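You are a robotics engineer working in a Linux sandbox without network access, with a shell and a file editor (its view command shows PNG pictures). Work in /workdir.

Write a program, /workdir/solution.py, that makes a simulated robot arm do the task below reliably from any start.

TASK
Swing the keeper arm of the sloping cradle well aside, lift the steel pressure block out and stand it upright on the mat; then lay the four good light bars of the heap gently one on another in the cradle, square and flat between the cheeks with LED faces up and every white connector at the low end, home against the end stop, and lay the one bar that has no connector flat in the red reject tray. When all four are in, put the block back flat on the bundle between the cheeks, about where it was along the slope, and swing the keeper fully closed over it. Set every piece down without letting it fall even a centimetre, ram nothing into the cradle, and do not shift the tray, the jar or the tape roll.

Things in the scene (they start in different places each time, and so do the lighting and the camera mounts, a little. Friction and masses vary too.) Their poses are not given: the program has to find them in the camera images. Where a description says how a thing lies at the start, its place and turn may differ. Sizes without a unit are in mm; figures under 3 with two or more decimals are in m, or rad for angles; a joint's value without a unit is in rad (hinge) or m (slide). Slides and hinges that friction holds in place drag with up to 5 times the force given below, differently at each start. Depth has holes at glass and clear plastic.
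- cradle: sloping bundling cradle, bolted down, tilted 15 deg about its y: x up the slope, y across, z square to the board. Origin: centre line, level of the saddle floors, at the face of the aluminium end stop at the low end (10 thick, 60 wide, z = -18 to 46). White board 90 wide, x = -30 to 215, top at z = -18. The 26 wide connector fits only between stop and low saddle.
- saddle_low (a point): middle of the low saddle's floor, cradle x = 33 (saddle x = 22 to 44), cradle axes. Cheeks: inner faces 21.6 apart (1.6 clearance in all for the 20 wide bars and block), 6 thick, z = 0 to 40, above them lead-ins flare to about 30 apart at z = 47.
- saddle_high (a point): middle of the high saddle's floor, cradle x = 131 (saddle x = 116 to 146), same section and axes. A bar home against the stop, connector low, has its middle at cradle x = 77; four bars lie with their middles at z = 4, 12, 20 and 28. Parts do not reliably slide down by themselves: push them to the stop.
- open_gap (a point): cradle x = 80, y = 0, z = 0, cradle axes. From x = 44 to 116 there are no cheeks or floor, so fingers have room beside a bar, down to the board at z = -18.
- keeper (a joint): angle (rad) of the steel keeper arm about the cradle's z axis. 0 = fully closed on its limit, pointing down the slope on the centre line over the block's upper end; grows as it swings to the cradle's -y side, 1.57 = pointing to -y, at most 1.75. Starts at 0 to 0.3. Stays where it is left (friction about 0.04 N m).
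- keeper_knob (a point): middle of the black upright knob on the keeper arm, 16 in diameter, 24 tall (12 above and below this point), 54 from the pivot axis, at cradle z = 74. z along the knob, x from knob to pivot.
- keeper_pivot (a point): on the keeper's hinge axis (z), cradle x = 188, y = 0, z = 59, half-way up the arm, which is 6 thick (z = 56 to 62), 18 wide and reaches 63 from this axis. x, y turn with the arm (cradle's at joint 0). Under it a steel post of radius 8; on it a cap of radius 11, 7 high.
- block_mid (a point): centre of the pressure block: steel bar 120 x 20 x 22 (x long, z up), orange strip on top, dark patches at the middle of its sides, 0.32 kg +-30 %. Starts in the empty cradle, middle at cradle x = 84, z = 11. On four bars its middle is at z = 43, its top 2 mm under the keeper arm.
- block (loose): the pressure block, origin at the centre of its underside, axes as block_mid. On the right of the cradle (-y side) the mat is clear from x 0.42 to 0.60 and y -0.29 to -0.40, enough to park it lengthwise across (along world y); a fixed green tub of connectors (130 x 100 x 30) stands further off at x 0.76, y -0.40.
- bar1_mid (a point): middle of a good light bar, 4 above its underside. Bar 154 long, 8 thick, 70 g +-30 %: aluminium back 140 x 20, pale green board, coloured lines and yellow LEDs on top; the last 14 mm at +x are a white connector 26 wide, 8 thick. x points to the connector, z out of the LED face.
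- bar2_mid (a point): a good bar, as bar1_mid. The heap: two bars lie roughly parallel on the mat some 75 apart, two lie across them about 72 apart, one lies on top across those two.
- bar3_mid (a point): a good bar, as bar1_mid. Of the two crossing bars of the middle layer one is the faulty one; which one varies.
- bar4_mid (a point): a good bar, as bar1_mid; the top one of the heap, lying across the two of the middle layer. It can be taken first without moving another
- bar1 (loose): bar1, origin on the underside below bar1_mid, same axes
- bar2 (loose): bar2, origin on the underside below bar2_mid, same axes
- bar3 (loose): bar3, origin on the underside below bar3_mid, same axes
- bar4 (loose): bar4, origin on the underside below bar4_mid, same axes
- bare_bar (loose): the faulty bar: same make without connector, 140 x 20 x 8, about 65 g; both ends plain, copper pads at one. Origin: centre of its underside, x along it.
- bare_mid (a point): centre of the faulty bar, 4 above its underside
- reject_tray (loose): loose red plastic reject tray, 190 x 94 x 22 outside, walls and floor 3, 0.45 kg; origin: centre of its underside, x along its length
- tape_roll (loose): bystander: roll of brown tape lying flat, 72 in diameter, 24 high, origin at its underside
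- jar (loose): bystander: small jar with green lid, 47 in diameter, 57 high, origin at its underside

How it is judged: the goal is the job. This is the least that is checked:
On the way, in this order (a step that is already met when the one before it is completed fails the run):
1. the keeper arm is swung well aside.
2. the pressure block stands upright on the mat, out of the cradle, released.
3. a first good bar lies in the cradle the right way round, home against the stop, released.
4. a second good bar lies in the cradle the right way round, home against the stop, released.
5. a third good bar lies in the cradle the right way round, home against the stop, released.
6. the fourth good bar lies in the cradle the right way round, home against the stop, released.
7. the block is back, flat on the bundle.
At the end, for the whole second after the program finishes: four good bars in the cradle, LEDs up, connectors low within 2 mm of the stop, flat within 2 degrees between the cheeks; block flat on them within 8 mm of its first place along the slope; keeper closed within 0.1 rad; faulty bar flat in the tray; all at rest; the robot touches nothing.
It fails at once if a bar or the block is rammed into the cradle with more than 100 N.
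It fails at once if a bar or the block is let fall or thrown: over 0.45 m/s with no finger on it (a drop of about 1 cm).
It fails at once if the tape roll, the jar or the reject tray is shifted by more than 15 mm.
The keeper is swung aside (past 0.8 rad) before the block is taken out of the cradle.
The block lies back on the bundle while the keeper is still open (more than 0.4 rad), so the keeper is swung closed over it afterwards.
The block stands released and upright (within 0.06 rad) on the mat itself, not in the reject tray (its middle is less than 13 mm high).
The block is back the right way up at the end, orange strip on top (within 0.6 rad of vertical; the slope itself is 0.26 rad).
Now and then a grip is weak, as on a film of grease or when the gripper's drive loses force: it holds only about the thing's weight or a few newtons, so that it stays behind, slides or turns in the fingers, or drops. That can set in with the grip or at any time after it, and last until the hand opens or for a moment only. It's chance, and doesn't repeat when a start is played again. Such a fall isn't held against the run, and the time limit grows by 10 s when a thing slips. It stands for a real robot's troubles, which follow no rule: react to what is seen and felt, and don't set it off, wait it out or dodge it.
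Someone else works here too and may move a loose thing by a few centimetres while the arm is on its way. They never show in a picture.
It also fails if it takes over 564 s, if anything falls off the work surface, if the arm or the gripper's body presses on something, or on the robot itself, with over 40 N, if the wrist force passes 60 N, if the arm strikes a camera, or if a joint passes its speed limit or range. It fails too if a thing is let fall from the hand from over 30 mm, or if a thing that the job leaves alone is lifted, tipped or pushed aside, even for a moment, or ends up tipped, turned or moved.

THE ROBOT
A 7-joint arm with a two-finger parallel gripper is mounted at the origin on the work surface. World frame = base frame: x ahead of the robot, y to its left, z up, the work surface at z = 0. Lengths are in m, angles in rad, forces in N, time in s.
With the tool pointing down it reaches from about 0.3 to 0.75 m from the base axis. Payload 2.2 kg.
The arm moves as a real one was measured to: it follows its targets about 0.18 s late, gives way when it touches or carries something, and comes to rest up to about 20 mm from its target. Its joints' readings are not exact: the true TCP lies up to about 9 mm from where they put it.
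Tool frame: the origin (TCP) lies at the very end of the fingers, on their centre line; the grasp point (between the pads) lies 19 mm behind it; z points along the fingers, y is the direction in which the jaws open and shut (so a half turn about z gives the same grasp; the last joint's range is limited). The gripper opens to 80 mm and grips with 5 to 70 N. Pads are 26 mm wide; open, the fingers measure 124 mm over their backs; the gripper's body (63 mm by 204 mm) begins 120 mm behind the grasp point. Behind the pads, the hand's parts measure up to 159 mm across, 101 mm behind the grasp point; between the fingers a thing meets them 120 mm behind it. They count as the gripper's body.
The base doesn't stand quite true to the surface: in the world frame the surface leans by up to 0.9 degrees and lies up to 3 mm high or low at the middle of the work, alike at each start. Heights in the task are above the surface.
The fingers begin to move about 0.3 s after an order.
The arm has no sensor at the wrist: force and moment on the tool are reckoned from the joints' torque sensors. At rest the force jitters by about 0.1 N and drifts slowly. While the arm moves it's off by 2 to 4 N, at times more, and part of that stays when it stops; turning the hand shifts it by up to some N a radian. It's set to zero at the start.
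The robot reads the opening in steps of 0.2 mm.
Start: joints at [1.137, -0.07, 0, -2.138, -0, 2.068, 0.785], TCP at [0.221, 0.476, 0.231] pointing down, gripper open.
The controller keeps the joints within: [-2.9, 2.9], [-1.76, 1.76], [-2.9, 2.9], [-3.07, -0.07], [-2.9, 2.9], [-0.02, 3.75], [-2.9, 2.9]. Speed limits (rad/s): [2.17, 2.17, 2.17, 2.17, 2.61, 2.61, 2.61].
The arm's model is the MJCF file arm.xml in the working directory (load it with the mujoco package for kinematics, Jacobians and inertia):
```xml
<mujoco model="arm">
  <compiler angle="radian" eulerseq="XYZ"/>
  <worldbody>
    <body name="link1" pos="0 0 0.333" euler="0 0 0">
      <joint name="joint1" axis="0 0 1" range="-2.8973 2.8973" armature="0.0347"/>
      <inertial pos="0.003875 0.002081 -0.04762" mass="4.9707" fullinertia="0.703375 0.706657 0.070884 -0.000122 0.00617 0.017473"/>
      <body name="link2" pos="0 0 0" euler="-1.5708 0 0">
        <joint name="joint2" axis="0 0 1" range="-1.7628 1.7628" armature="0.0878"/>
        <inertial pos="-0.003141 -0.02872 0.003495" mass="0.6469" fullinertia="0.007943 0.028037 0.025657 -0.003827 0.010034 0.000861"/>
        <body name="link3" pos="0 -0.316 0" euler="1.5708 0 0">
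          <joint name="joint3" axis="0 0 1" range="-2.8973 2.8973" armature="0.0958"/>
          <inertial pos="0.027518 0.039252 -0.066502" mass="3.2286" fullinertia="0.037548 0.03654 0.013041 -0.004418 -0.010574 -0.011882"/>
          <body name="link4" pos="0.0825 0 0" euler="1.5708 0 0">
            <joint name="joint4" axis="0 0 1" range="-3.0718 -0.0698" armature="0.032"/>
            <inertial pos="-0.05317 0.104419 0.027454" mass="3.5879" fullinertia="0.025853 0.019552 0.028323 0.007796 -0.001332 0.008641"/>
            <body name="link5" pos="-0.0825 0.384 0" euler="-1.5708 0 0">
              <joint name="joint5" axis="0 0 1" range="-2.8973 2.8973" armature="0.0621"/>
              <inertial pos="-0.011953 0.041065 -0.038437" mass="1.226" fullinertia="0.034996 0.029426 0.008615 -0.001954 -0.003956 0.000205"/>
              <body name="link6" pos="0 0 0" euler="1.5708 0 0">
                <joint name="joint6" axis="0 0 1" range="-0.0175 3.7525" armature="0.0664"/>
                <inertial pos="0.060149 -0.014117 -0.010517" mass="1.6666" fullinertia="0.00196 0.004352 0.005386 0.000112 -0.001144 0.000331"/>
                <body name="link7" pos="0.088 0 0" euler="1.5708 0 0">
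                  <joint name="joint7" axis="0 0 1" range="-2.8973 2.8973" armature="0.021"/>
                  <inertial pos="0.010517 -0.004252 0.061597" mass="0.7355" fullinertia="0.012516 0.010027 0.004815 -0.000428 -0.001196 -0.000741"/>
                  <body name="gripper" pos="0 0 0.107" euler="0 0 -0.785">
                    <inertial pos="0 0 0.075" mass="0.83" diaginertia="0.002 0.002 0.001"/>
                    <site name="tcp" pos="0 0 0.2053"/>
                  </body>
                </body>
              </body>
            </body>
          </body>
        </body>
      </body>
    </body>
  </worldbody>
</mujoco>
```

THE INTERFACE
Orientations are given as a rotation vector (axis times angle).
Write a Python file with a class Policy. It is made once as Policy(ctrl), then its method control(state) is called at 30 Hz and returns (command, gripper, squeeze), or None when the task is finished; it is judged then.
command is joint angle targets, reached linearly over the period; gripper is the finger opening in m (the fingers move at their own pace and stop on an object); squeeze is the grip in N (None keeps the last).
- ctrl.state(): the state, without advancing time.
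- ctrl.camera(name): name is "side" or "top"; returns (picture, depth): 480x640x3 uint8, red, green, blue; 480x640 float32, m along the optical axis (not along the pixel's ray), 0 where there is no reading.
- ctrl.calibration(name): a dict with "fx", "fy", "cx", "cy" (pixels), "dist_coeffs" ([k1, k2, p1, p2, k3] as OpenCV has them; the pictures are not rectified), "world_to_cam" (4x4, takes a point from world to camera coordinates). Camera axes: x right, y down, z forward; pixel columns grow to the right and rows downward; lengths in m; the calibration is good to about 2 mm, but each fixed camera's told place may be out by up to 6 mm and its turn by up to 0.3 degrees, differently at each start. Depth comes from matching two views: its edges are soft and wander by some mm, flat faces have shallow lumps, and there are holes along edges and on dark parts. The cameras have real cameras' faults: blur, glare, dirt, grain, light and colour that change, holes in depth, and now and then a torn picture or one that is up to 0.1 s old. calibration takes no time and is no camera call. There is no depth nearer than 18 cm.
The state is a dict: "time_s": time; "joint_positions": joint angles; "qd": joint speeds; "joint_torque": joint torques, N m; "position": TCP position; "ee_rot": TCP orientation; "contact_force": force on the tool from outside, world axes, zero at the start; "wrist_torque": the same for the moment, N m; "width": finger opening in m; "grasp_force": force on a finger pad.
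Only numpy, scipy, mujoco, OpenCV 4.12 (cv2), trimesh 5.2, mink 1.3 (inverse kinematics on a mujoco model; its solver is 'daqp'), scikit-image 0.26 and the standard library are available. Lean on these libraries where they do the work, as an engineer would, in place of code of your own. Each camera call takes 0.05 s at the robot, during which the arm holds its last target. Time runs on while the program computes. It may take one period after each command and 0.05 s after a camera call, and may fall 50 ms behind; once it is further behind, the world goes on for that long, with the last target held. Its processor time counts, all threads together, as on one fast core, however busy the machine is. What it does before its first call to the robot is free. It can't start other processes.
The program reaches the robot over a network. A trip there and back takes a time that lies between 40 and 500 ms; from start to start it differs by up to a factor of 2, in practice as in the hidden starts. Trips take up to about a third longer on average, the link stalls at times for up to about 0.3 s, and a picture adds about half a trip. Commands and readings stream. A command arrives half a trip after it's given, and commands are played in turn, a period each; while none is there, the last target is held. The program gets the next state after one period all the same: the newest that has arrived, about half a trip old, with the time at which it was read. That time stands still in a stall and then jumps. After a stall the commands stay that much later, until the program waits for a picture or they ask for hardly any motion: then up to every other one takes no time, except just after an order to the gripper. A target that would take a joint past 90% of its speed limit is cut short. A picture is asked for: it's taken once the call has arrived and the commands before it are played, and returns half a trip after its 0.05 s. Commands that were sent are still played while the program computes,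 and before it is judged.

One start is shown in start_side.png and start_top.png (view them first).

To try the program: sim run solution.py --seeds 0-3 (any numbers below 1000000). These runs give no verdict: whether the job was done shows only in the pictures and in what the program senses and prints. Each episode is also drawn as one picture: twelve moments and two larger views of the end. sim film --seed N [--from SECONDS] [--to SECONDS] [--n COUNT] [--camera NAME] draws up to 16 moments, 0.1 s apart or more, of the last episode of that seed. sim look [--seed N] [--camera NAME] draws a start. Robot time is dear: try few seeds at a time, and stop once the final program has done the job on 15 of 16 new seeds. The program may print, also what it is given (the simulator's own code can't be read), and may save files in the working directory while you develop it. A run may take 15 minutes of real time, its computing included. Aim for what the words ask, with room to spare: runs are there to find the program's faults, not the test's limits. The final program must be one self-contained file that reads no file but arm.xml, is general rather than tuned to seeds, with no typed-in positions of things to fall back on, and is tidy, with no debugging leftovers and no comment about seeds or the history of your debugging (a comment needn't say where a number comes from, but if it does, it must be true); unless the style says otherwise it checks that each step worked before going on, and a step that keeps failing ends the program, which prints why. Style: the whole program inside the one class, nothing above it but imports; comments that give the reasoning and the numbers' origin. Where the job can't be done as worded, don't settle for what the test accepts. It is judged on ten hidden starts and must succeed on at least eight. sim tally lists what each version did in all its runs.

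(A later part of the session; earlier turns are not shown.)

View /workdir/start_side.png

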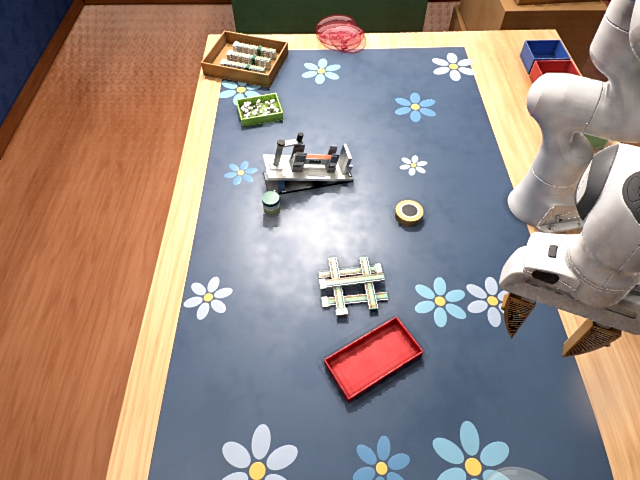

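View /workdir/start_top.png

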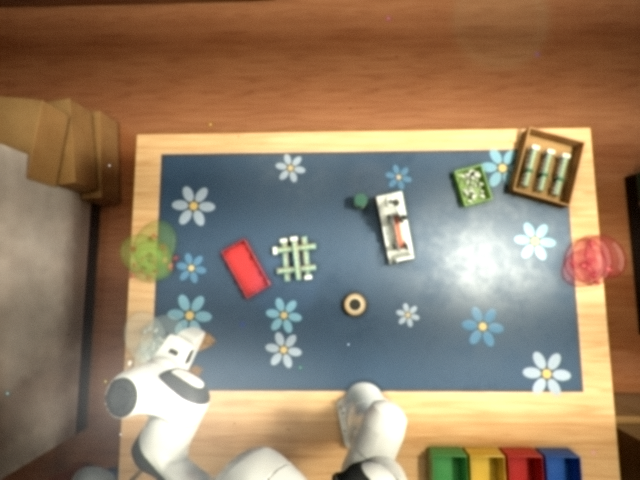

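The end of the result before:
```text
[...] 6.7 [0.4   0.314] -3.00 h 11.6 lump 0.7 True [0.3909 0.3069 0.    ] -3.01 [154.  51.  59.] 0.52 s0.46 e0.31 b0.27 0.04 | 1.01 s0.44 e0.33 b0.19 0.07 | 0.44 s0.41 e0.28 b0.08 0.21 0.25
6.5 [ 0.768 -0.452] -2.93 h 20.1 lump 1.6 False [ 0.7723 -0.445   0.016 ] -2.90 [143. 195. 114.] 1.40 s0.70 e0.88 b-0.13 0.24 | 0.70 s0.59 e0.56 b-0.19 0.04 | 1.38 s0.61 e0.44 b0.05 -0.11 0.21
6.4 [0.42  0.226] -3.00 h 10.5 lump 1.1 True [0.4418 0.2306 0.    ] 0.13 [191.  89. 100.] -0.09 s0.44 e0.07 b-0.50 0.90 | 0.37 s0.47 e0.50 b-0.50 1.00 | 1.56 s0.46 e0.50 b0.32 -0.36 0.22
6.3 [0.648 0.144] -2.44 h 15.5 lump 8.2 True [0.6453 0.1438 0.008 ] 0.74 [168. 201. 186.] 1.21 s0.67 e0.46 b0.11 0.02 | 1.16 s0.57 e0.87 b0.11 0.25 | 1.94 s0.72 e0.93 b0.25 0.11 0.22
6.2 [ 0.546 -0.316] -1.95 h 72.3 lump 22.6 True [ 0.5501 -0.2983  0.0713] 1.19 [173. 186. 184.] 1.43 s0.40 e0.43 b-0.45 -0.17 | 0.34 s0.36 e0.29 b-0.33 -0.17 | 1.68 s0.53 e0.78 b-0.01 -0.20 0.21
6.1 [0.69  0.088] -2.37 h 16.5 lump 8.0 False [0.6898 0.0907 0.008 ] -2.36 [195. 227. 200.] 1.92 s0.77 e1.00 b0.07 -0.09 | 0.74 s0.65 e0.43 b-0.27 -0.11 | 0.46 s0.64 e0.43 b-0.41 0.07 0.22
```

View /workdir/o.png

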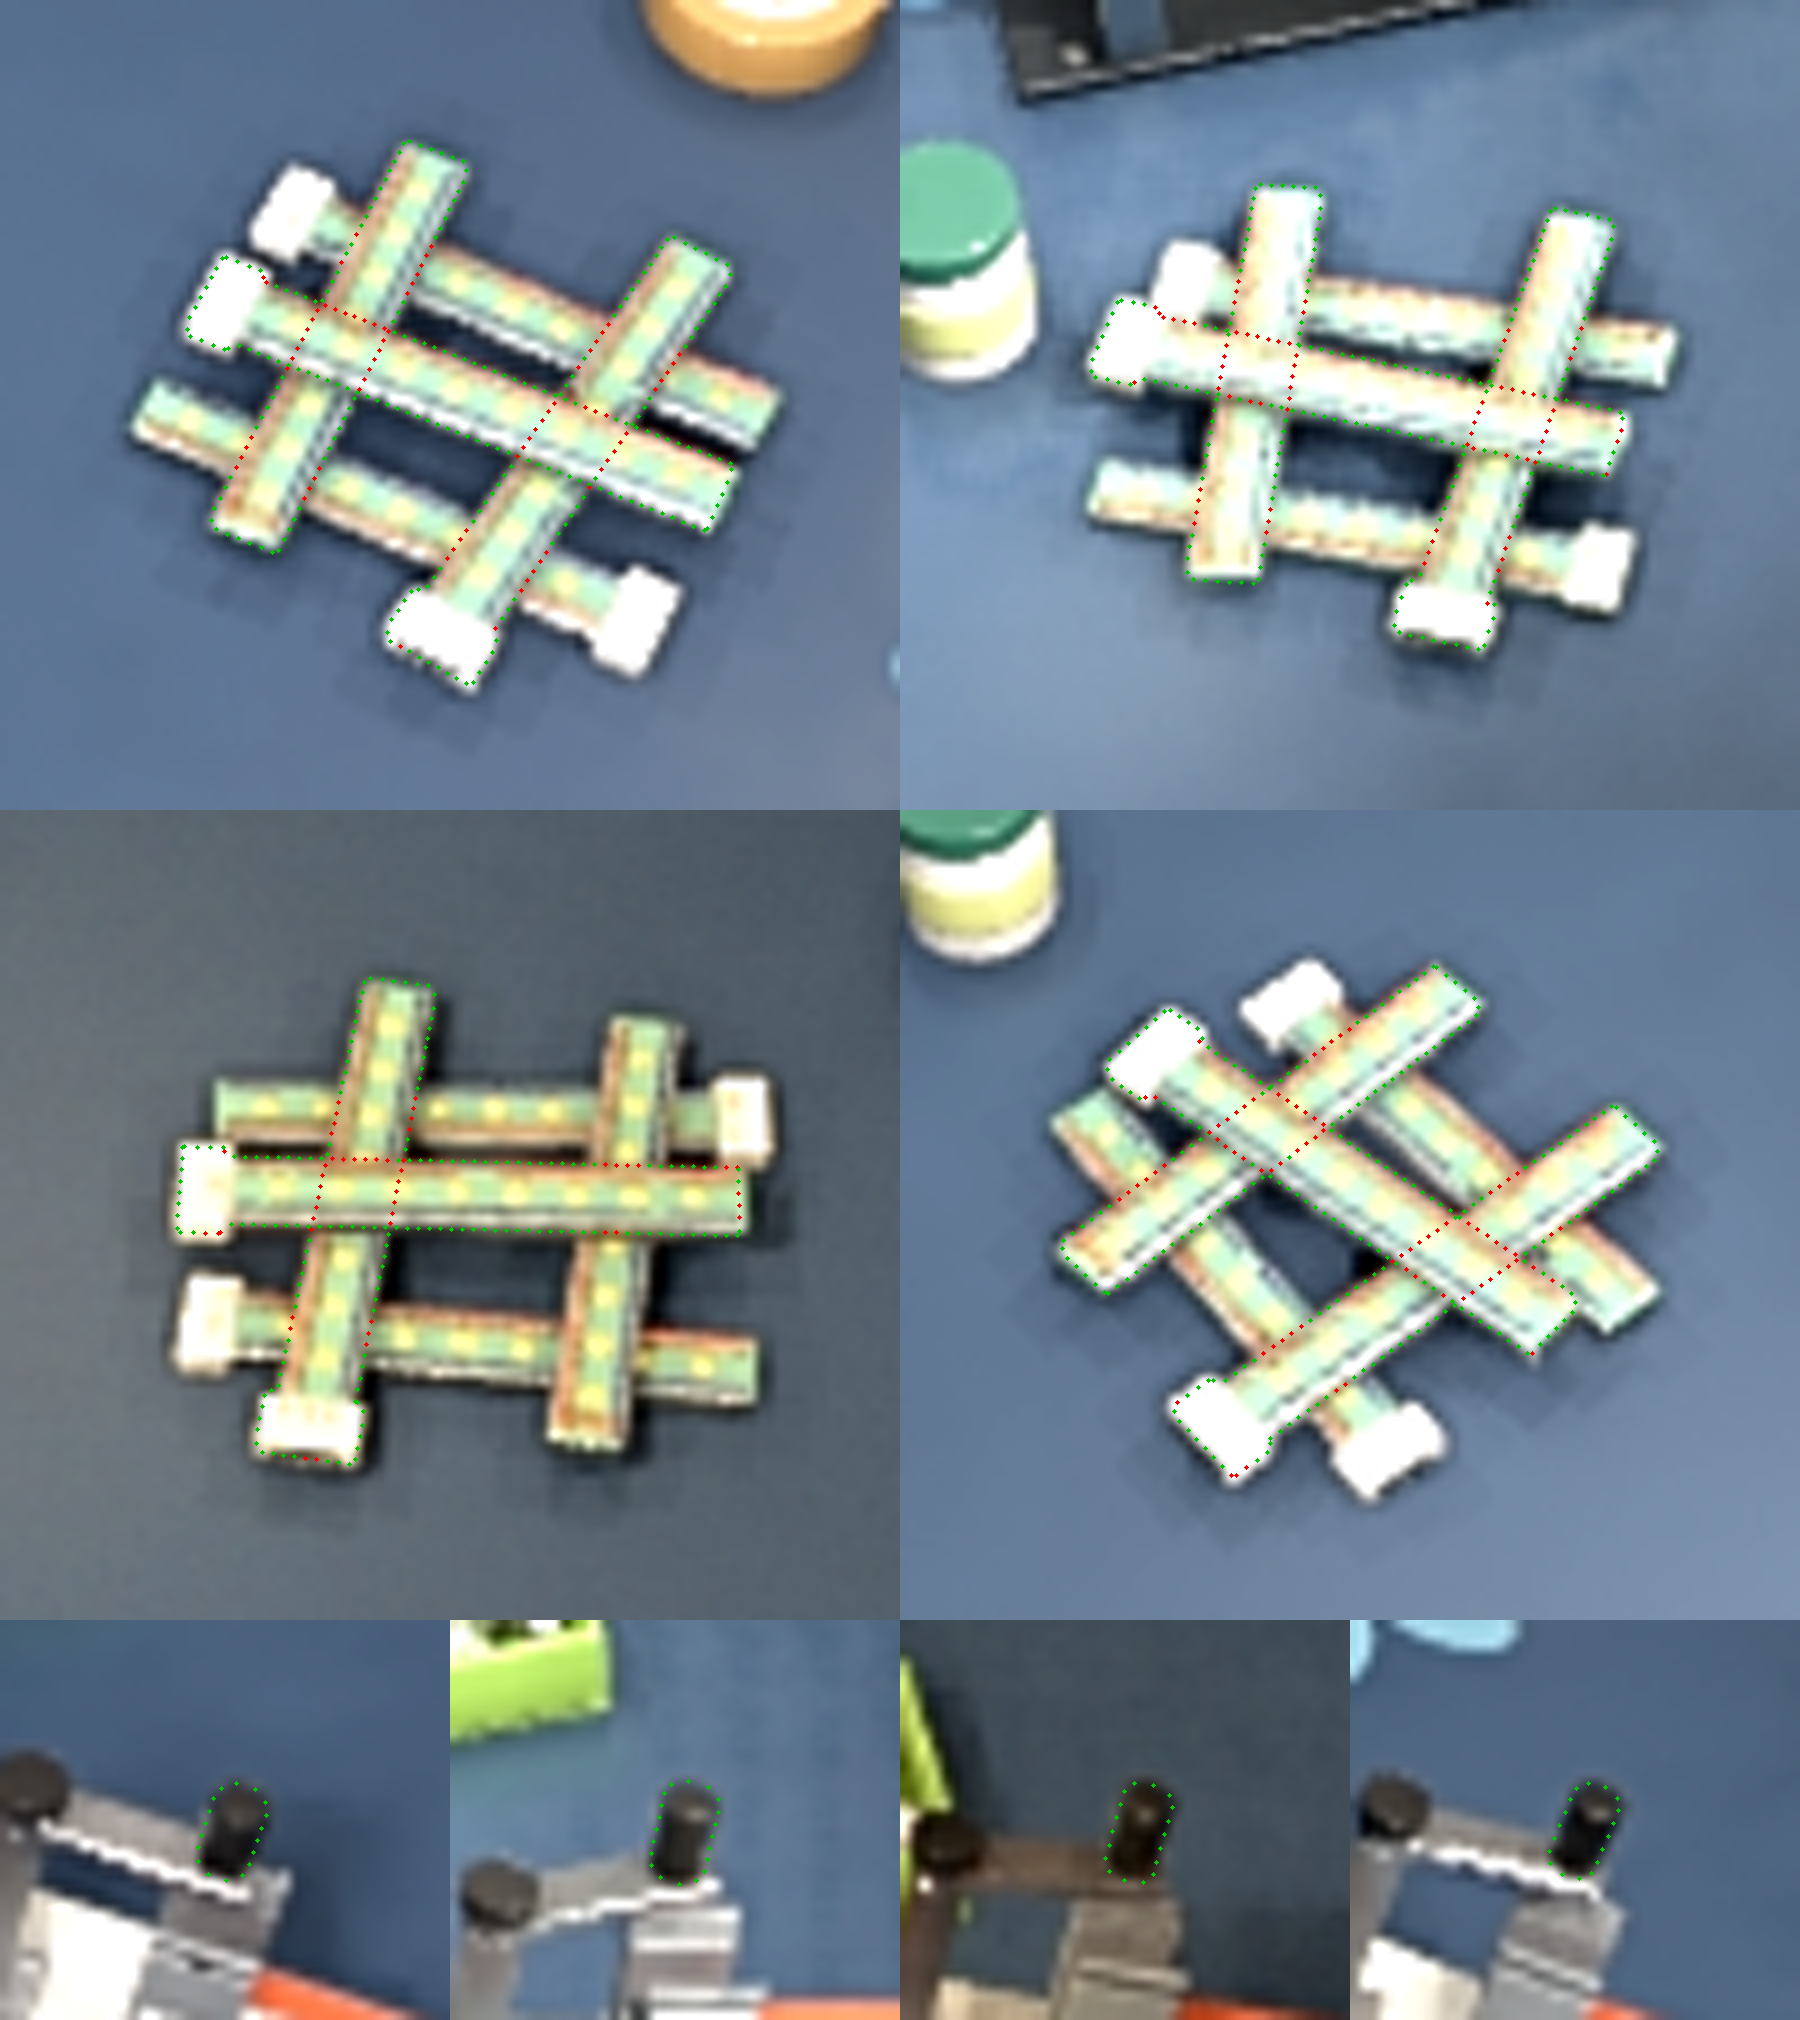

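```bash
cd /workdir; cat > dev/t3.py <<'E'
from t1 import *
log,pics,cs,ct=pickle.load(open('data/ex2.pkl','rb'))
P=mk({'cal_side':cs,'cal_top':ct,'side':[p[0] for p in pics],'top':[p[1] for p in pics]})
s=P.shoot('side'); P.level_camera(s)
views=[P.shoot('side') for p in pics[1:]]; sts=[p[2] for p in pics[1:]]
def shape(w,t):
    prof=[(0,0),(0,t[0]),(-15,t[1]),(-35,t[2]),(-55,t[3]),(-55,0)]
    return [np.array([(x,sg*(w*500+y),z) for z,y in prof for x in(-13,13)])/1000 for sg in(-1,1)]
def tcp(st):
    T=np.eye(4); T[:3,:3]=Rotation.from_rotvec(st['ee_rot']).as_matrix(); T[:3,3]=st['position']; return T
def fit(i,t,x0=None):
    v=views[i]; T=tcp(sts[i]); ax=v.cam.pose[:3,:2]; F=v.rgb[...,0]-v.rgb[...,2]
    x0=np.array([.01,.008]) if x0 is None else x0
    P.hidden=lambda v,p:np.zeros(len(p),bool)
    f=P.fit_outline(v,F,shape(sts[i]['width'],t),lambda x:P.frame(ax@(x+x0))@T,(.01,.01),lambda p:p[:,2]>-.05,4); f.x=f.x+x0
    pts,n=P.outline(v.cam,shape(sts[i]['width'],t),f.pose); k=pts[:,2]>-.05; px=P.project(v.cam,P.apply(f.pose,pts[k])); n=n[k]
    st=np.arange(-2,2.01,.1); line=px[:,None]+st[:,None]*n[:,None]; fall=P.sample(F,line-.8*n[:,None])-P.sample(F,line+.8*n[:,None])
    f.r=st[fall.argmax(1)]; f.pts=pts[k]; return f
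t=np.array([1.5,9,18,25.])
for it in range(5):
    fs=[fit(i,t) for i in range(12)]
    r=np.concatenate([f.r for i,f in enumerate(fs) if i!=10]); p=np.vstack([f.pts for i,f in enumerate(fs) if i!=10]); outer=abs(p[:,1])>.0205
    d=[np.median(r[outer&(abs(p[:,2]*1000-z)<6)]) for z in (0,-15,-35,-50)]; print(t,d,np.median(r[~outer])); t[1:]+=np.array(d[1:])*2
for f,st in zip(fs,sts): print(st['position'],f.x*1000,'%.2f %.2f'%(f.support,f.dbg[2]))
ims=[show(v,[f],8,(60,50)) for v,f in zip(views,fs)]
cv2.imwrite('o.png',np.vstack([np.hstack(ims[i:i+4]) for i in (0,4,8)]))
# hand-eye
m=mujoco.MjModel.from_xml_path('arm.xml'); d=mujoco.MjData(m)
def fk(q,x):
    d.qpos[:]=q+np.r_[0,x[6:11],0]; mujoco.mj_kinematics(m,d); T=np.eye(4); T[:3,:3]=d.site_xmat[0].reshape(3,3); T[:3,3]=d.site_xpos[0]
    B=P.frame(x[:3]); B[:3,:3]=Rotation.from_rotvec(x[3:6]).as_matrix(); return B@T
cam=views[0].cam; sp=np.r_[[.01]*3,[.01]*3,[.005]*5]
def res(x,use):
    r=[]
    for i in use:
        T=fk(sts[i]['joint_positions'],x); r+=list((P.project(cam,T[None,:3,3])-P.project(cam,fs[i].pose[None,:3,3]))[0]/.3)
        r+=[(P.apply(T,P.lattice((-13,13),(-20,20),(0,)))[:,2].min()+.0008)/.0005 if sts[i]['grasp_force']>.3 else 0]
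    return np.r_[r,x/sp]
for use in (range(12),[3,5,7],[1,7],[3,7,9,0]):
    x=least_squares(res,np.zeros(11),args=(use,),x_scale=sp).x; print(x*1000); print((res(x,range(12))[:36].reshape(12,3)*[.3,.3,.5]).T.round(2))
E
python dev/t3.py
```

View /workdir/o.png

```text
[ 1.5  9.  18.  25. ] [np.float64(-0.09999999999999831), np.float64(1.7763568394002505e-15), np.float64(0.20000000000000195), np.float64(0.40000000000000213)] 0.20000000000000195
[ 1.5  9.  18.4 25.8] [np.float64(1.7763568394002505e-15), np.float64(1.7763568394002505e-15), np.float64(0.10000000000000187), np.float64(0.30000000000000204)] 0.20000000000000195
[ 1.5  9.  18.6 26.4] [np.float64(1.7763568394002505e-15), np.float64(0.10000000000000187), np.float64(0.10000000000000187), np.float64(0.20000000000000195)] 0.20000000000000195
[ 1.5  9.2 18.8 26.8] [np.float64(1.7763568394002505e-15), np.float64(0.10000000000000187), np.float64(1.7763568394002505e-15), np.float64(0.10000000000000187)] 0.20000000000000195
[ 1.5  9.4 18.8 27. ] [np.float64(1.7763568394002505e-15), np.float64(0.10000000000000187), np.float64(0.10000000000000187), np.float64(0.10000000000000187)] 0.20000000000000195
[ 0.5463 -0.0502  0.139 ] [10.0486  7.9802] 1.00 0.29
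[ 0.5468 -0.0502  0.0056] [9.8538 7.4541] 1.00 0.19
[ 0.3608 -0.0457  0.135 ] [ 9.9702 12.1545] 0.75 -0.52
[ 0.3562 -0.0452  0.0058] [ 9.8004 10.3755] 0.84 -0.56
[ 0.6955 -0.0516  0.1352] [9.4171 8.8995] 0.98 0.11
[ 0.6966 -0.0516  0.0055] [8.8657 8.3469] 1.00 0.10
[0.6368 0.3587 0.1351] [11.3906  4.8859] 0.98 0.03
[0.6374 0.3593 0.006 ] [10.537   3.4991] 0.98 0.13
[0.5511 0.0328 0.1335] [10.3421  7.2896] 0.97 0.19
[0.5464 0.0323 0.0055] [10.0073  6.4047] 0.95 0.11
[0.5495 0.0317 0.1341] [10.7296  6.7408] 0.78 -0.07
[0.5486 0.0317 0.1339] [10.8565  7.5991] 1.00 0.11
[ -0.8014   2.3655  -6.183    1.1867 -12.7422  13.101    4.7887  -8.3601  -9.5787   1.215   -7.2882]
[[ 0.06  0.1  -0.04  0.17  0.07  0.17 -0.31 -0.17  0.11  0.16 -0.05 -0.11]
 [ 0.29  0.16 -0.86 -0.64 -0.11 -0.06  0.08  0.2   0.13  0.08  0.4   0.04]
 [ 0.   -0.07  0.   -0.73  0.    0.42  0.    0.23  0.   -0.08  0.    0.  ]]
[ -1.7667   3.0223  -5.3432   1.5391 -10.0757   4.5844   4.939    0.0913  -7.89    -3.3258  -6.982 ]
[[-0.04  0.06 -0.11  0.15  0.04  0.21 -0.68 -0.28 -0.04  0.13 -0.2  -0.25]
 [ 0.23  0.4  -1.36 -0.66 -0.15  0.07 -0.02  0.35  0.11  0.38  0.38  0.02]
 [ 0.   -0.17  0.   -0.37  0.    0.01  0.    0.16  0.   -0.14  0.    0.  ]]
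[-5.0881  1.2895 -2.0187  2.0154 -0.183   1.7455  3.4633  1.8295 -4.9679 -0.9454 -3.3779]
[[-0.4   0.04 -0.47  0.06 -0.14  0.35 -0.85 -0.04 -0.41  0.09 -0.57 -0.62]
 [-0.46 -0.24 -2.53 -1.71 -0.53 -0.3  -0.36  0.14 -0.49 -0.17 -0.25 -0.6 ]
 [ 0.   -0.14  0.    1.1   0.   -1.05  0.    0.06  0.   -0.01  0.    0.  ]]
[-3.0682  3.2974 -5.7786  1.1134 -9.8039  4.5525  5.1208 -1.3969 -5.9792 -2.9771 -6.5643]
[[ 0.08  0.12 -0.01  0.15  0.22  0.35 -0.66 -0.31  0.03  0.14 -0.13 -0.18]
 [ 0.02  0.18 -1.46 -0.76 -0.41 -0.19 -0.07  0.29 -0.05  0.21  0.22 -0.14]
 [ 0.   -0.07  0.   -0.32  0.    0.17  0.    0.18  0.   -0.09  0.    0.  ]]
```

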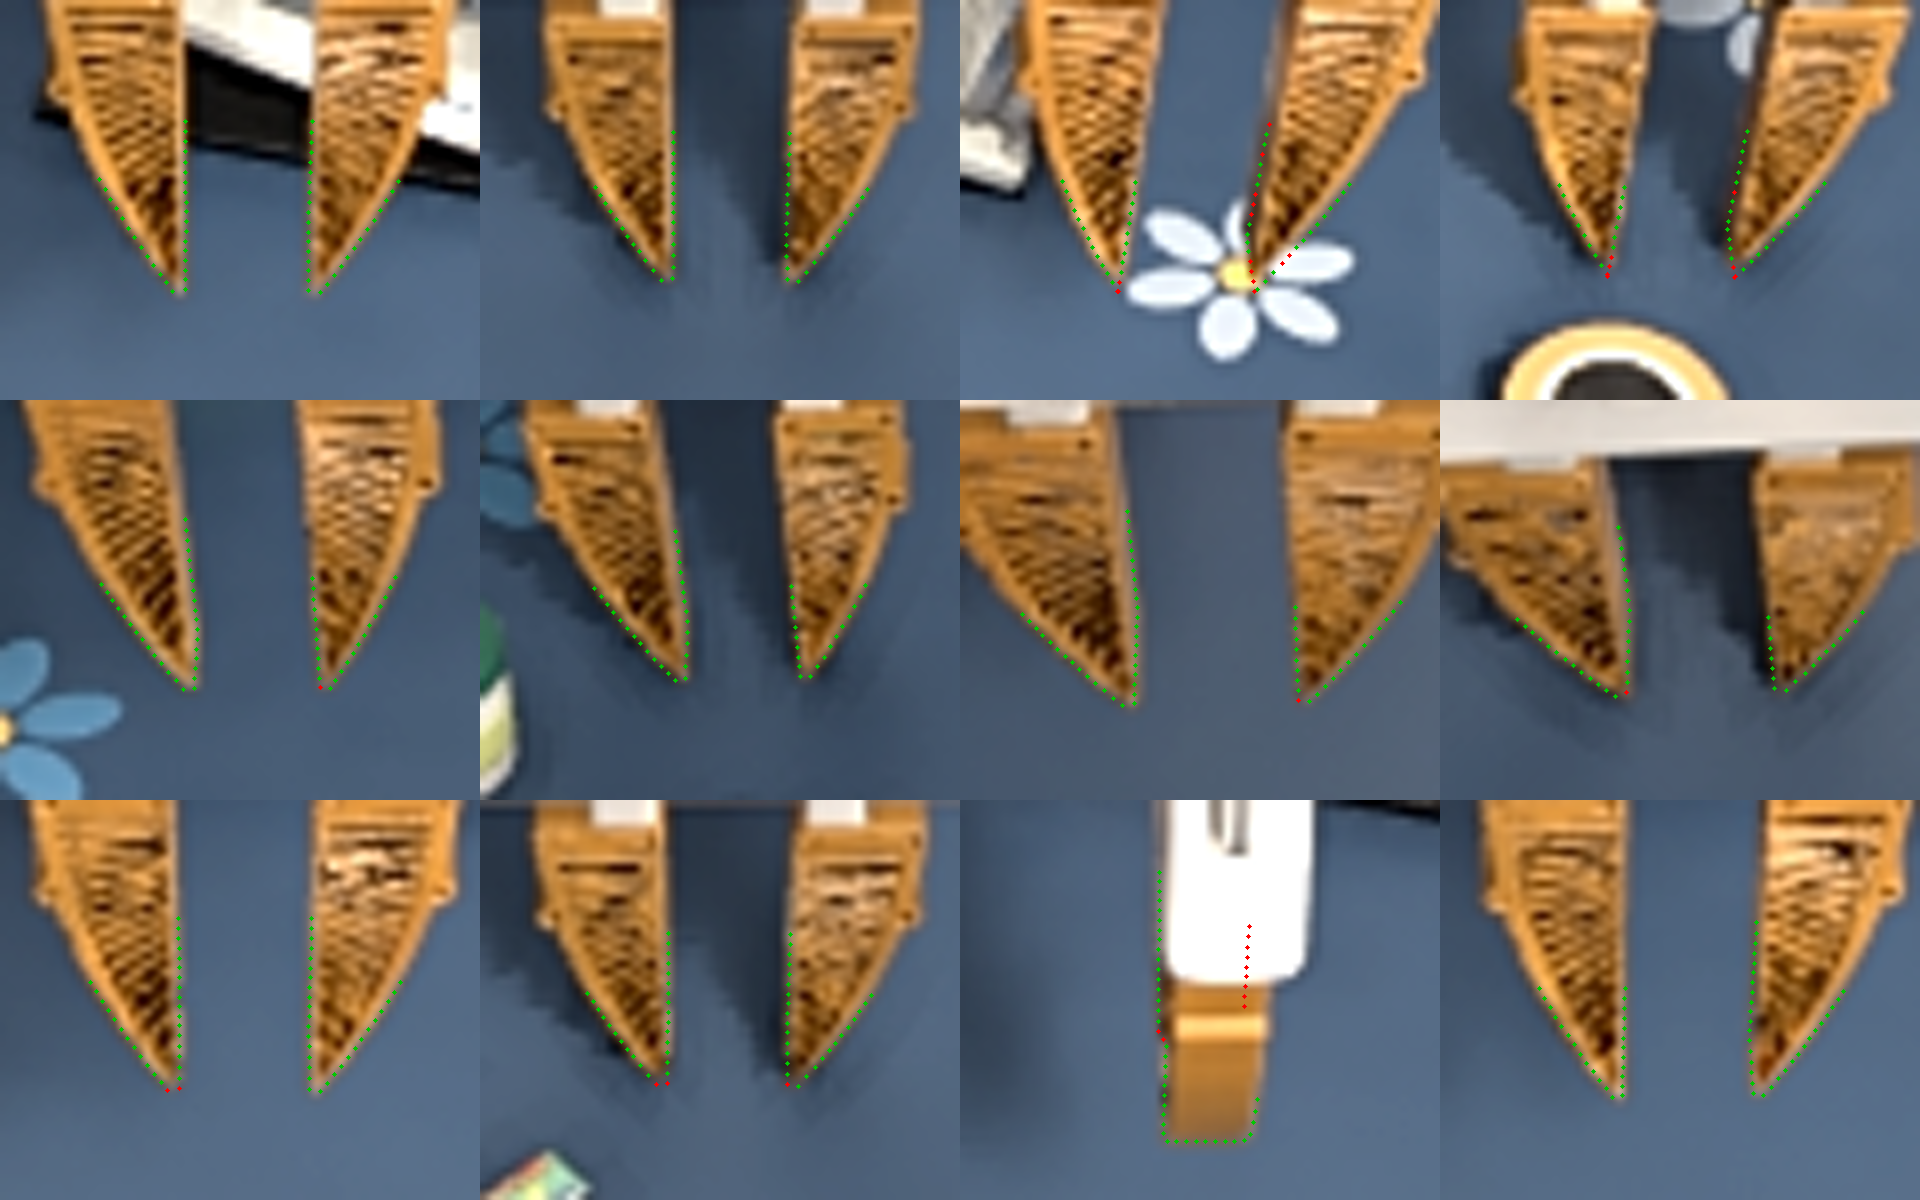

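```bash
cd /workdir; cat > dev/p_move.py <<'E'
    # ------------------------------------------------------------------ moving the arm
    # A hand pose is (x, y, z, tilt about x, tilt about y, yaw); with no tilt the fingers point down.

    @staticmethod
    def hand_frame(pose):
        T = np.eye(4)
        T[:3, :3] = (Rotation.from_rotvec([pose[3], pose[4], 0]) * Rotation.from_euler("ZX", [pose[5], np.pi])).as_matrix()
        T[:3, 3] = pose[:3]
        return T

    def pose_at(self, T, offset=(0, 0, 0), yaw=None):
        """Hand pose at `offset` in the frame T, fingers along its -z, pads along its x.

        Of the turns that give this grasp, the one nearest to `yaw` is taken, or else the easiest for the wrist.
        """
        xyz = self.apply(T, offset)
        axis = np.cross((0, 0, 1), T[:3, 2])
        tilt = axis * np.arccos(np.clip(T[2, 2], -1, 1)) / max(np.linalg.norm(axis), 1e-9)
        own = self.heading(Rotation.from_rotvec(-tilt).as_matrix() @ T[:3, :3])
        near = self.easy_yaw(xyz) if yaw is None else yaw
        return np.r_[xyz, tilt[:2], own + np.pi * round((near - own) / np.pi)]

    @staticmethod
    def easy_yaw(xyz):
        """The yaw that puts the last joint in the middle of its range."""
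        return np.arctan2(xyz[1], xyz[0]) + 0.785

    def tcp(self, q=None):
        """Pose of the fingertips at the joint angles q (by default the last reading)."""
        self.data.qpos[:] = self.state["joint_positions"] if q is None else q
        mujoco.mj_kinematics(self.model, self.data)
        T = np.eye(4)
        T[:3, :3], T[:3, 3] = self.data.site_xmat[0].reshape(3, 3), self.data.site_xpos[0]
        return T

    def reached(self):
        """The hand pose that the readings show."""
        return self.pose_at(self.tcp() @ np.diag([1.0, -1, -1, 1]), yaw=self.pose[5])

    def solve(self, pose, q):
        self.ik.update(q)
        self.ik_tasks[0].set_target(mink.SE3.from_matrix(self.hand_frame(pose)))
        for _ in range(2):
            self.ik.integrate_inplace(mink.solve_ik(self.ik, self.ik_tasks, 1.0, "daqp", 1e-5, limits=self.ik_limits), 1.0)
        return self.ik.q

    def impedance(self):
        """Stiffness and damping in joint space at the wanted posture, and the Jacobians of flange and fingertips."""
        self.tcp(self.q)
        mujoco.mj_comPos(self.model, self.data)
        flange, tip = np.zeros((6, 7)), np.zeros((3, 7))
        mujoco.mj_jacBody(self.model, self.data, flange[:3], flange[3:], self.model.body("gripper").id)
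        mujoco.mj_jacSite(self.model, self.data, tip, None, 0)
        return (np.diag(self.JOINT_K) + flange.T * self.HAND_K @ flange,
                np.diag(self.JOINT_D) + flange.T * self.HAND_D @ flange, flange, tip)

    def drive(self, q, way=None):
        """One period: sets the target off q by as much as the soft arm needs to really get to q.

        `way` says which way each joint is to break free of its friction; by default that follows the motion.
        """
        speed = (q - self.q) * self.RATE
        accel = (speed - self.speed) * self.RATE
        self.q, self.speed = q, speed
        self.way = np.clip(speed / 0.002, -1, 1) if way is None else way
        K, D, flange, tip = self.impedance()
        mujoco.mj_makeM(self.model, self.data)
        torque = np.zeros(7)
        mujoco.mj_mulM(self.model, self.data, torque, np.clip(accel, -4, 4))
        torque += D @ speed + self.friction * self.way + self.bias
        torque += flange[2] * self.SAG + tip[2] * self.load + tip.T @ self.push
        low, high = self.model.jnt_range.T
        self.command = np.clip(q + np.linalg.solve(K, torque), low + 0.03, high - 0.03)
        yield
        self.watch()

    def hold(self, seconds, way=None):
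        for _ in range(round(seconds * self.RATE)):
            yield from self.drive(self.q, way)

    def rest(self):
        """Waits until the last command has been played, and the readings show the arm still."""
        yield from self.hold(self.lag)
        for _ in range(10):
            before = self.state
            yield from self.hold(0.1)
            if (self.state["time_s"] > before["time_s"] + 0.05
                    and abs(self.state["joint_positions"] - before["joint_positions"]).max() < 5e-4):
                return

    def glide(self, *legs, until=None):
        """Runs through (pose, speed) legs with rounded corners. Stops early, and says so, if `until()` holds."""
        path = [self.pose]
        for pose, speed in legs:
            step = pose - path[-1]
            seconds = max(np.linalg.norm(step[:3]) / speed, np.linalg.norm(step[3:]) / self.TURN_RATE)
            path += list(np.linspace(path[-1], pose, int(seconds * self.RATE) + 2)[1:])
        fastest = np.linalg.norm(np.diff(path, axis=0) * (1, 1, 1, 0.25, 0.25, 0.25), axis=1).max() * self.RATE
        ramp = int(np.interp(fastest, (0.02, 0.3), (4, 11)))
        window = np.hanning(2 * ramp + 1)
        path = ndimage.convolve1d(np.pad(path, ((ramp, ramp), (0, 0)), "edge"), window / window.sum(), 0, mode="nearest")
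        trail = [self.q]
        for pose in path[1:]:
            if until and until():
                return True
            self.pose = pose
            yield from self.drive(self.solve(pose, self.q))
            trail.append(self.q)
        travel = self.q - trail[max(0, len(trail) - 2 * ramp - 6)]
        self.slid = np.sign(travel) * (abs(travel) > 0.004)
        return False

    def settle(self, within=0.0008, tries=4):
        """In free air: nudges the hand onto its pose, and learns from each miss what the joints need."""
        for _ in range(tries):
            yield from self.rest()
            miss = self.q - self.state["joint_positions"]
            short = 0.45 * np.clip(self.impedance()[0] @ miss, -0.8, 0.8) * abs(self.slid)
            self.bias = np.clip(self.bias + short, -1.5, 1.5)
            self.friction = np.clip(self.friction + short * self.slid, 0.5 * self.FRICTION, 1.5 * self.FRICTION)
            self.slid = np.zeros(7)
            off = self.reached() - self.pose
            if np.linalg.norm(off[:3]) < within and np.linalg.norm(off[3:]) < within * 10:
                return
            self.slid = np.sign(miss) * (abs(miss) > 3e-4)
            yield from self.hold(0.45, self.slid)
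        yield from self.rest()
E
cat > dev/p_init.py <<'E'
    RATE = 30
    TURN_RATE = 1.3

    # The arm is a spring and damper on each joint plus one on the flange, with dry friction in the joints.
    # The figures are rounded from a fit to a recording of this arm following sine waves in free air.
    JOINT_K, HAND_K = np.array([40, 30, 50, 25, 35, 25, 10.0]), np.repeat([400, 15.0], 3)
    JOINT_D, HAND_D = np.array([4, 6, 5, 5, 3, 2, 1.0]), np.repeat([37, 2.0], 3)
    FRICTION = np.array([0.72, 1.1, 0.65, 0.95, 0.77, 0.53, 0.46])  # N m
    SAG = 2.4  # N on the flange that the arm's own gravity compensation misses

    def setup_arm(self, ctrl):
        self.ctrl, self.state = ctrl, ctrl.state()
        self.model = mujoco.MjModel.from_xml_path("arm.xml")
        self.data = mujoco.MjData(self.model)
        self.ik = mink.Configuration(self.model)
        elbow_up = mink.PostureTask(self.model, cost=[0, 0, 0.02, 0, 0, 0, 0], gain=0.03)
        elbow_up.set_target(np.zeros(7))
        self.ik_tasks = [mink.FrameTask("tcp", "site", 1.0, 1.0), elbow_up]
        self.ik_limits = [mink.ConfigurationLimit(self.model, min_distance_from_limits=0.08)]
        self.q = self.command = np.array(self.state["joint_positions"])
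        self.pose = self.pose_at(self.tcp() @ np.diag([1.0, -1, -1, 1]), yaw=self.q[0] + 0.785 - self.q[6])
        self.speed, self.slid, self.bias, self.push = np.zeros(7), np.zeros(7), np.zeros(7), np.zeros(3)
        self.friction, self.load, self.lag = self.FRICTION.copy(), 0.0, 0.6
E
cat > dev/mock.py <<'E'
import os,sys; sys.path.insert(0,'.'); os.environ['OMP_NUM_THREADS']='1'
from v import *
np.set_printoptions(precision=2,suppress=True,linewidth=170)
exec(''.join(open('dev/'+f).read()+'\n' for f in('p_head.py','p_init.py','p_see.py','p_move.py')))
class Arm:
    def __init__(s,seed,var):
        r=np.random.default_rng(seed); m=s.m=mujoco.MjModel.from_xml_path('arm.xml'); s.d=mujoco.MjData(m); m.opt.gravity[:]=0; m.opt.timestep=1/240
        m.dof_solimp[:]=[.999,.9999,.001,.5,2]; m.dof_solref[:]=[2/240,1]; m.dof_frictionloss[:]=Policy.FRICTION*(1+var*r.uniform(-1,1,7)); m.dof_damping[:]=Policy.JOINT_D; m.dof_armature[:]+=.06
        s.b=r.uniform(-1,1,7)*[.35,.35,.3,.3,.1,.1,.05]; s.sag=2.4+r.uniform(-1,1); s.k=1+r.uniform(-.1,.1); s.d.qpos[:]=[1.137,-.07,0,-2.138,0,2.068,.785]; s.c=s.d.qpos.copy(); s.Q=[s.c.copy()]*17; s.t=0
    def state(s): return dict(time_s=s.t,joint_positions=s.d.qpos.copy())
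    def step(s,c):
        s.Q.append(c); c=s.Q.pop(0); m,d=s.m,s.d; J=np.zeros((6,7))
        for i in range(8):
            mujoco.mj_step1(m,d); mujoco.mj_jacBody(m,d,J[:3],J[3:],8); e=s.c+(c-s.c)*(i+1)/8-d.qpos
            d.qfrc_applied[:]=s.k*(Policy.JOINT_K*e+J.T@(Policy.HAND_K*(J@e)))-J.T@(Policy.HAND_D*(J@d.qvel))-s.b-s.sag*J[2]+d.qfrc_bias; mujoco.mj_step2(m,d)
        s.c=c; s.t+=1/30; s.vm=max(getattr(s,'vm',0),abs(d.qvel).max())
def test(seed,var):
    A=Arm(seed,var); P=Policy.__new__(Policy); P.setup_arm(A); P.watch=lambda:None; r=np.random.default_rng(seed); out=[]
    def prog():
        for i in range(10):
            T=P.frame((.55+r.uniform(-.08,.1),.15,.0),r.uniform(-3,3)) if i%2 else P.frame((.55,-.2,.06),.1,.26)
            yield from P.glide((P.pose+[0,0,.08,0,0,0],.12),(P.pose_at(T,(0,0,.11)),.25),(P.pose_at(T,(0,0,.055)),.1)); t0=A.t
            yield from P.settle(); e1=P.reached()-P.pose; t1=A.t-t0; es=[]
            g=P.glide((P.pose_at(T,(0,0,.0)),.03))
            for _ in g: es.append(P.apply(np.linalg.inv(T),P.reached()[:3])[:2]); yield
            yield from P.rest(); e2=P.reached()-P.pose
            out.append(np.r_[t1,np.linalg.norm(e1[:3])*1000,np.linalg.norm(e1[3:])*57,abs(np.array(es)).max(0)*1000,e2[:3]*1000,np.linalg.norm(e2[3:])*57])
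    for _ in prog(): A.step(P.command); P.state=A.state()
    return np.array(out),A.vm
if __name__=='__main__':
    for var in(.1,.25):
        R=[test(s,var) for s in range(6)]; o=np.array([x[0] for x in R]); print('t, e, rot | maxlat x y | end xyz rot',max(x[1] for x in R)); print(np.sqrt((o**2).mean(0))); print(abs(o[:,2:]).max((0,1)))
    P=Policy.__new__(Policy); P.setup_arm(Arm(0,0))
    for sg in(1,-1):
      q=P.q; p=P.pose
      g=np.array([.6,.15,.02,0,0,P.easy_yaw([.6,.15])+sg*2.7])
      for u in np.linspace(0,1,60): q=P.solve(p+u*(g-p),q)
      for u in range(60):
        g[5]+=sg*.01; q=P.solve(g,q)
        if u%10==9: print(g[5]-P.easy_yaw(g),q,np.abs(P.tcp(q)-P.hand_frame(g)).max()*1000)
E
time python dev/mock.py
```

```text
t, e, rot | maxlat x y | end xyz rot 1.2536983090973648
[[2.78 0.46 0.07 0.42 0.5  0.38 0.17 0.56 0.03]
 [1.22 0.47 0.23 0.4  0.91 0.22 0.21 0.42 0.22]
 [0.7  0.36 0.21 0.43 0.2  0.18 0.14 0.3  0.04]
 [0.99 0.38 0.16 0.36 0.23 0.24 0.22 0.38 0.16]
 [0.7  0.38 0.14 0.35 0.33 0.17 0.11 0.23 0.03]
 [0.7  0.33 0.28 0.33 0.36 0.24 0.26 0.29 0.27]
 [0.7  0.18 0.21 0.33 0.3  0.17 0.12 0.26 0.2 ]
 [0.7  0.39 0.13 0.33 0.32 0.24 0.28 0.28 0.12]
 [0.7  0.26 0.17 0.38 0.28 0.21 0.14 0.21 0.04]
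 [0.7  0.35 0.2  0.34 0.25 0.26 0.24 0.21 0.2 ]]
[1.87 0.77 0.38 0.63 0.64 0.46 0.57 0.53 0.37]
t, e, rot | maxlat x y | end xyz rot 1.253651232953591
[[3.11 0.44 0.05 0.35 0.56 0.26 0.31 0.55 0.03]
 [1.58 0.27 0.22 0.24 0.37 0.22 0.14 0.37 0.21]
 [0.7  0.25 0.21 0.4  0.19 0.18 0.12 0.29 0.04]
 [0.7  0.3  0.18 0.4  0.23 0.25 0.22 0.32 0.18]
 [0.7  0.22 0.14 0.35 0.34 0.17 0.11 0.24 0.03]
 [0.7  0.31 0.28 0.33 0.33 0.24 0.25 0.29 0.27]
 [0.7  0.19 0.21 0.33 0.29 0.17 0.12 0.26 0.2 ]
 [0.7  0.39 0.13 0.31 0.3  0.24 0.28 0.28 0.12]
 [0.7  0.27 0.17 0.38 0.29 0.21 0.14 0.21 0.03]
 [0.7  0.35 0.2  0.35 0.23 0.27 0.24 0.21 0.2 ]]
[0.7  0.66 0.38 0.54 0.64 0.46 0.57 0.53 0.37]
2.799999999999998 [ 0.24  0.49  0.   -1.96 -0.    2.44 -2.8 ] 5.603064615272963e-07
2.899999999999996 [ 0.08  0.49  0.17 -1.96 -0.13  2.44 -2.82] 0.007068429332984794
2.999999999999994 [-0.11  0.52  0.37 -1.95 -0.28  2.42 -2.82] 0.014596715344650235
3.0999999999999917 [-0.29  0.57  0.57 -1.94 -0.44  2.39 -2.82] 0.020754247037430007
3.1999999999999895 [-0.45  0.65  0.75 -1.93 -0.6   2.34 -2.82] 0.027293043193193228
3.2999999999999874 [-0.6   0.75  0.92 -1.91 -0.78  2.25 -2.82] 0.0343981893875904
-2.8000000000000003 [ 0.25  0.49 -0.01 -1.96  0.    2.44  2.8 ] 8.761760902340115e-06
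-2.9000000000000004 [ 0.41  0.49 -0.17 -1.96  0.13  2.44  2.82] 0.006839445318151949
-3.0000000000000004 [ 0.6   0.52 -0.37 -1.95  0.28  2.42  2.82] 0.013704063034830627
-3.0999999999999988 [ 0.78  0.57 -0.57 -1.94  0.44  2.39  2.82] 0.019336034226907772
-3.1999999999999966 [ 0.94  0.65 -0.75 -1.93  0.6   2.34  2.82] 0.027292740324574155
-3.2999999999999945 [ 1.09  0.75 -0.92 -1.91  0.78  2.25  2.82] 0.034397660185713635

real	0m31.183s
user	0m30.905s
sys	0m0.208s
```

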